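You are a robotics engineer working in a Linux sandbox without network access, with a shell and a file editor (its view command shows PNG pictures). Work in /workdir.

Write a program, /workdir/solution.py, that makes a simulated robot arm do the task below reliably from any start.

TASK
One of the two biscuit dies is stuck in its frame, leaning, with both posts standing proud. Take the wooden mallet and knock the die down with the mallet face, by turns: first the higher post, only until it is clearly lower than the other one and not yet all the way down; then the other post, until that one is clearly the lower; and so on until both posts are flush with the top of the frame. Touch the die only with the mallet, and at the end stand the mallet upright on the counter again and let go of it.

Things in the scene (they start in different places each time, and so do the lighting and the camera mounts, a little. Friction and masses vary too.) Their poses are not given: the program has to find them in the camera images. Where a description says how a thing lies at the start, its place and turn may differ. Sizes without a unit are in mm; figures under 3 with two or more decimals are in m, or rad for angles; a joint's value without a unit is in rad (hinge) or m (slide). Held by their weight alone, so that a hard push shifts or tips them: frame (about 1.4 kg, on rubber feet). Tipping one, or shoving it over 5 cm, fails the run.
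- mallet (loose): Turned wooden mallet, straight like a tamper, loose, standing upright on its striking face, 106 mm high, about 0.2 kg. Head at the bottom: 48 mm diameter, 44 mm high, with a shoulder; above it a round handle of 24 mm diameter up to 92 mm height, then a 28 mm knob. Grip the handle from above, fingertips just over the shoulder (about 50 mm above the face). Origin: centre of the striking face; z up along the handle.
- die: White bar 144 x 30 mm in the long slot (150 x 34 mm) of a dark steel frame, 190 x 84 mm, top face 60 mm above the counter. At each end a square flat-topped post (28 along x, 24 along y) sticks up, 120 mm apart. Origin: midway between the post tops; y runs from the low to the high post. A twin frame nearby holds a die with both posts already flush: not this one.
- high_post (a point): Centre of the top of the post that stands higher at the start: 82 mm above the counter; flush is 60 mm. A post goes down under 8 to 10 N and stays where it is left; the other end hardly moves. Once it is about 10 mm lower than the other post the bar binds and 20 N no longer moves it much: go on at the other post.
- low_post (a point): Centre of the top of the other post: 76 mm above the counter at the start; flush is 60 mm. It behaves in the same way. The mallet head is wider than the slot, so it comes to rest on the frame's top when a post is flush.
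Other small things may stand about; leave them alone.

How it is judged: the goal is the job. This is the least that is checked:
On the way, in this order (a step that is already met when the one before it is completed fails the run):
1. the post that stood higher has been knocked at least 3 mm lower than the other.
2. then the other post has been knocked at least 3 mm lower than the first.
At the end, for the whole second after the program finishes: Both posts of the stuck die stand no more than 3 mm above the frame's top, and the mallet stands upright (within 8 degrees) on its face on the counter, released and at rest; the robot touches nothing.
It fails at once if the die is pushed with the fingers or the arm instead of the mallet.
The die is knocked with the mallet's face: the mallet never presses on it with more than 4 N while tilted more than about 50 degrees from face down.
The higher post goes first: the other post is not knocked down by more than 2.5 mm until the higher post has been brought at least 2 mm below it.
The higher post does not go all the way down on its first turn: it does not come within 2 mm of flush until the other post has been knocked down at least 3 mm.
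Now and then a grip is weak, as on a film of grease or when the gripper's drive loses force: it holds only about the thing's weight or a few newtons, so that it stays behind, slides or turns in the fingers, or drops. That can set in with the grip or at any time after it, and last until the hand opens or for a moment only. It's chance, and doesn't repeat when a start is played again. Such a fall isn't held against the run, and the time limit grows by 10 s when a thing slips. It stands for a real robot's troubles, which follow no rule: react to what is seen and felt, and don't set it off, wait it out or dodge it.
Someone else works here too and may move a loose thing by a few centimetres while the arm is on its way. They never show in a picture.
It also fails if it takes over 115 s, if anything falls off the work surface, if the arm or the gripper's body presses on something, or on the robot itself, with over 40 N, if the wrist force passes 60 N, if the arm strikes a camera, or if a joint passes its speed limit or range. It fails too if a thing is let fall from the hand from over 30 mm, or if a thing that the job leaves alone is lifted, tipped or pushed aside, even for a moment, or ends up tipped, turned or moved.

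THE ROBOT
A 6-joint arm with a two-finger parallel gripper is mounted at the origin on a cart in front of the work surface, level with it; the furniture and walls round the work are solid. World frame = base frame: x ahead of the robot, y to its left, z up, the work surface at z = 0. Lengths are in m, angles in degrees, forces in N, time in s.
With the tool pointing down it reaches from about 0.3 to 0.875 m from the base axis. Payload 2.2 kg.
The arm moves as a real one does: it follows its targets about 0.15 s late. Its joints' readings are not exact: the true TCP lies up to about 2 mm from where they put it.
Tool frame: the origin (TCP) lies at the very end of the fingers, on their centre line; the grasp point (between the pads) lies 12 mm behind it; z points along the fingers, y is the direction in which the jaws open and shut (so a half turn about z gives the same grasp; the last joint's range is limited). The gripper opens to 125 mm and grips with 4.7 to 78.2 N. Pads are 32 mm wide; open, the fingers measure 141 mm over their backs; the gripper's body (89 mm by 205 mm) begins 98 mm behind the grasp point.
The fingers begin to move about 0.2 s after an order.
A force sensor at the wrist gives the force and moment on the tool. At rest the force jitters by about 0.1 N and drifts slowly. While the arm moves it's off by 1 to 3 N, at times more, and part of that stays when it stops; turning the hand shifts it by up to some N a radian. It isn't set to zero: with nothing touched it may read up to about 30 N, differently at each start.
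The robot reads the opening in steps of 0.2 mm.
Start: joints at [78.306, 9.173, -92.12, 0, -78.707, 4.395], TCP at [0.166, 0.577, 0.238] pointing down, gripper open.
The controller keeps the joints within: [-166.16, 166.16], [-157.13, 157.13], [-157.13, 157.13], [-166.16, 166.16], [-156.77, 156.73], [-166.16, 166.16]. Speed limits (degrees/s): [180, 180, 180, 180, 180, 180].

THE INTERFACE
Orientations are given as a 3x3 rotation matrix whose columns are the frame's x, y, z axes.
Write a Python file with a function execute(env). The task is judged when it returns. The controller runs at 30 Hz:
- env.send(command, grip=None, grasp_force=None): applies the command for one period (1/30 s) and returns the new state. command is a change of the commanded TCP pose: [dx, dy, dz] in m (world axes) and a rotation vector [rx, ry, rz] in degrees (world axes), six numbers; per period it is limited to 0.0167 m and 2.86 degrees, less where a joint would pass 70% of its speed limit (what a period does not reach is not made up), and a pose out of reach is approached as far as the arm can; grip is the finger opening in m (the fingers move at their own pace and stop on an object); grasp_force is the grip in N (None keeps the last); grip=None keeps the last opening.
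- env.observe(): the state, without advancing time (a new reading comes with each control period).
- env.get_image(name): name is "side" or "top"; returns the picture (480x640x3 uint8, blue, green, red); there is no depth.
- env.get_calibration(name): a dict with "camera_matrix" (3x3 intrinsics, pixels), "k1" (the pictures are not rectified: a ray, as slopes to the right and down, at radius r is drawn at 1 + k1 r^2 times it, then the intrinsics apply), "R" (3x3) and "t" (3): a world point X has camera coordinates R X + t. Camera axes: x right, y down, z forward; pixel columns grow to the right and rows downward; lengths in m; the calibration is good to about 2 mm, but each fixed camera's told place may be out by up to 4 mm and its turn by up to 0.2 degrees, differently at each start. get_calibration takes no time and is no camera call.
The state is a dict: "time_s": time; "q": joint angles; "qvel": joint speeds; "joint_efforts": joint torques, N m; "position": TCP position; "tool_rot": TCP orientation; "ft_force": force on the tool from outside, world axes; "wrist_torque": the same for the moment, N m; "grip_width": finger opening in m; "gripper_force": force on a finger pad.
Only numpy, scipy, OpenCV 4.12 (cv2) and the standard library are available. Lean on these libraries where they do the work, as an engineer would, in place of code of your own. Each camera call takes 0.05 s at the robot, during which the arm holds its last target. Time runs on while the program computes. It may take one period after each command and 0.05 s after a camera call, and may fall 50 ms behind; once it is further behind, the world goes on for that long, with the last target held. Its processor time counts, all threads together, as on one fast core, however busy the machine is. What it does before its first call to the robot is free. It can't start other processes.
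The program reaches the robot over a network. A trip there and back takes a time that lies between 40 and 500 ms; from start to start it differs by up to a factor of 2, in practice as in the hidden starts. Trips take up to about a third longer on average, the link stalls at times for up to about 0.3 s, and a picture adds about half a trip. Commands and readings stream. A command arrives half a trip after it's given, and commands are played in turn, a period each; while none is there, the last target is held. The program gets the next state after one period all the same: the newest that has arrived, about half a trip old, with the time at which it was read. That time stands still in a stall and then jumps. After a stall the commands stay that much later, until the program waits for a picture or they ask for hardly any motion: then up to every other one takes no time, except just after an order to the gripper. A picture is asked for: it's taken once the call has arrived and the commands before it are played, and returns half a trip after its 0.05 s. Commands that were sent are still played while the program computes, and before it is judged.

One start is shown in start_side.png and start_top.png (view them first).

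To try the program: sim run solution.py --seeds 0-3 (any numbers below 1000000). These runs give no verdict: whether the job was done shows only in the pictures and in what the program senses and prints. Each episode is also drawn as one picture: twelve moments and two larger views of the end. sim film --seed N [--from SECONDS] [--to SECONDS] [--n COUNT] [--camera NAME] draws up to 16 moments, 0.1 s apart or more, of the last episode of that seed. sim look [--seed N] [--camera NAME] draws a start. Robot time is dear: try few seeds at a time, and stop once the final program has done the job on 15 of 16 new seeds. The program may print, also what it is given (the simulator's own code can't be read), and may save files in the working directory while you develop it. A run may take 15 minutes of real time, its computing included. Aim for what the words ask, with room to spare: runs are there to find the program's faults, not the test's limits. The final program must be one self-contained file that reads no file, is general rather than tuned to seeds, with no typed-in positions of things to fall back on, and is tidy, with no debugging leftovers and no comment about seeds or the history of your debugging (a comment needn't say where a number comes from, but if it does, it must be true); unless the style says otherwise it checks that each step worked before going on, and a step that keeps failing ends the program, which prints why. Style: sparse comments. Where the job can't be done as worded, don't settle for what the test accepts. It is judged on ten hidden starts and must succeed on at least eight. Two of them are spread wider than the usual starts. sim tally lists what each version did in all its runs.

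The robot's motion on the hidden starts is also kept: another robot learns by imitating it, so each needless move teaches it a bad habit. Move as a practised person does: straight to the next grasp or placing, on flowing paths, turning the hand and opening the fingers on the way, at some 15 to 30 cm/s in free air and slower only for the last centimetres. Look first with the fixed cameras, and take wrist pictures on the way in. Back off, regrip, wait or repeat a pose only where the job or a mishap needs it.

View /workdir/start_side.png

View /workdir/start_top.png

```bash
cd /workdir; ls -la; sim --help; sim run --help; sim look --help; sim film --help; nproc; python3 -V
```

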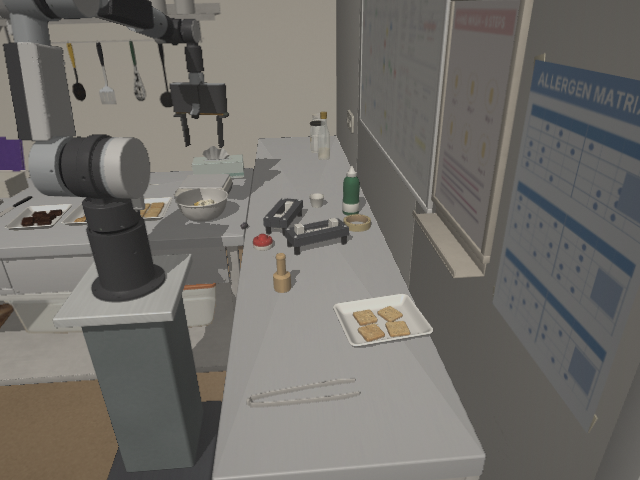

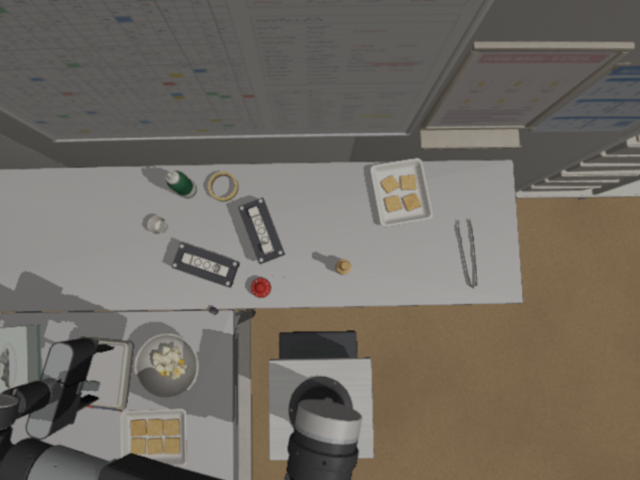

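```text
total 656
drwxr-xr-x  3 agent agent   4096 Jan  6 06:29 .
drwxr-xr-x 23 root  root    4096 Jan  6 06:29 ..
drwxr-xr-x  2 agent agent   4096 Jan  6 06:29 pics
-rw-r--r--  1 agent agent 343928 Jan  1  1970 start_side.png
-rw-r--r--  1 agent agent 311532 Jan  1  1970 start_top.png
usage: sim [-h] {run,look,film,tally} ...

positional arguments:
  {run,look,film,tally}

options:
  -h, --help            show this help message and exit
usage: sim run [-h] [--seeds SEEDS] [--film] program

positional arguments:
  program

options:
  -h, --help     show this help message and exit
  --seeds SEEDS
  --film
usage: sim look [-h] [--seed SEED] [--camera CAMERA]

options:
  -h, --help       show this help message and exit
  --seed SEED
  --camera CAMERA
usage: sim film [-h] [--seed SEED] [--from START] [--to STOP] [--n N]
                [--camera CAMERA]

options:
  -h, --help       show this help message and exit
  --seed SEED
  --from START
  --to STOP
  --n N
  --camera CAMERA
4
Python 3.13.15
```

```bash
cd /workdir; mkdir -p data; cat > grab.py <<'E'
import numpy as np, cv2, pickle, time, os
def execute(env):
    d={}
    s=env.observe(); print(s)
    for n in ('side','top'):
        d[n]=[env.get_image(n) for _ in range(2)]; d[n+'_cal']=env.get_calibration(n)
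        print(n,d[n+'_cal'], env.observe()['time_s'])
    d['s']=s
    k=len(os.listdir('/workdir/data'))
    pickle.dump(d,open('/workdir/data/%d_%d.pkl'%(time.time_ns()//1000000,os.getpid()),'wb'))
E
time sim run grab.py --seeds 0-1; ls data pics; sim look --seed 2; ls pics
```

```text
seed 0: ran (3.05 s)
  peaks (forces smoothed over 0.04 s; joint_speed as a share of its limit): {'wrist_N': 0.13, 'joint_speed': 0.0}
  printed:
    {'time_s': 0.0, 'q': array([ 78.30749354,   9.17421057, -92.70852576,   0.13836029,
           -78.69185076,   4.391956  ]), 'qvel': array([ 0.06881036, -0.01277198, -0.16986765, -0.05047453, -0.11808782,
           -0.00263658]), 'joint_efforts': array([ 1.57723623e-02, -4.40677480e+01,  3.01759485e+01, -1.82037656e+00,
           -1.45894764e-01,  7.59578399e-03]), 'position': array([0.16429379, 0.57173016, 0.23287437]), 'tool_rot': array([[ 0.27749831,  0.96071627, -0.00435103],
           [ 0.96067219, -0.27752787, -0.00933971],
           [-0.01018034, -0.00158816, -0.99994692]]), 'ft_force': array([  3.7797292 ,   7.31012802, -12.24736577]), 'wrist_torque': array([ 0.19121518, -0.23305145, -0.07913154]), 'gripper_force': 0.0, 'grip_width': 0.12509499999999998}
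    side {'camera_matrix': array([[463.54786912,   0.        , 318.55583053],
           [  0.        , 463.54786912, 242.39330773],
           [  0.        ,   0.        ,   1.        ]]), 'k1': -0.01171792741598006, 'R': array([[ 0.99729417, -0.07098835, -0.01910478],
           [-0.0499491 , -0.46364877, -0.88461003],
           [ 0.0539391 ,  0.88317069, -0.46594002]]), 't': array([-0.51441135,  0.09975152,  1.31140253])} 0.7167
    top {'camera_matrix': array([[440.13836143,   0.        , 314.30193274],
           [  0.        , 440.13836143, 235.75756551],
           [  0.        ,   0.        ,   1.        ]]), 'k1': -0.03538717238184983, 'R': array([[ 0.00407459, -0.99998958,  0.00206014],
           [-0.9928845 , -0.0042908 , -0.119004  ],
           [ 0.1190116 , -0.00156059, -0.99289164]]), 't': array([0.02900683, 0.54057283, 1.32764081])} 1.6
seed 1: ran (2.8 s)
  peaks (forces smoothed over 0.04 s; joint_speed as a share of its limit): {'wrist_N': 0.13, 'joint_speed': 0.0}
  printed:
    {'time_s': 0.0, 'q': array([ 78.30867913,   9.17529711, -92.71017917,   0.13718016,
           -78.69151585,   4.39509196]), 'qvel': array([-0.01941996,  0.04942424, -0.15104964, -0.00268353,  0.12742963,
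            0.10868982]), 'joint_efforts': array([ 1.98529544e-02, -4.40924233e+01,  3.01852619e+01, -1.81758205e+00,
           -1.25100974e-01,  1.75921187e-02]), 'position': array([0.1642869 , 0.57171818, 0.23284907]), 'tool_rot': array([[ 0.27752706,  0.96070802, -0.00433956],
           [ 0.96066345, -0.27755658, -0.00938501],
           [-0.01022072, -0.00156426, -0.99994654]]), 'ft_force': array([ 1.10116644, -6.93652568, -3.15727383]), 'wrist_torque': array([-0.07209145,  0.02850561, -0.07421674]), 'gripper_force': 0.0, 'grip_width': 0.12509499999999998}
    side {'camera_matrix': array([[463.54786912,   0.        , 318.55583053],
           [  0.        , 463.54786912, 242.39330773],
           [  0.        ,   0.        ,   1.        ]]), 'k1': -0.01171792741598006, 'R': array([[ 0.9986082 , -0.05192737, -0.00923147],
           [-0.03367473, -0.4930435 , -0.8693527 ],
           [ 0.04059169,  0.8684536 , -0.49410592]]), 't': array([-0.51693559,  0.07131078,  1.32600813])} 0.6583
    top {'camera_matrix': array([[440.13836143,   0.        , 314.30193274],
           [  0.        , 440.13836143, 235.75756551],
           [  0.        ,   0.        ,   1.        ]]), 'k1': -0.03538717238184983, 'R': array([[-0.01931083, -0.99979495,  0.00609519],
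           [-0.99535155,  0.01864898, -0.09448551],
           [ 0.09435246, -0.00789145, -0.99550758]]), 't': array([0.02089366, 0.50902371, 1.33761941])} 1.3917
2 run
data:
1799217017544_873.pkl
1799217017829_872.pkl

pics:
picture: /workdir/pics/look_1.png
look_1.png

real	0m8.732s
user	0m0.026s
sys	0m0.008s
```

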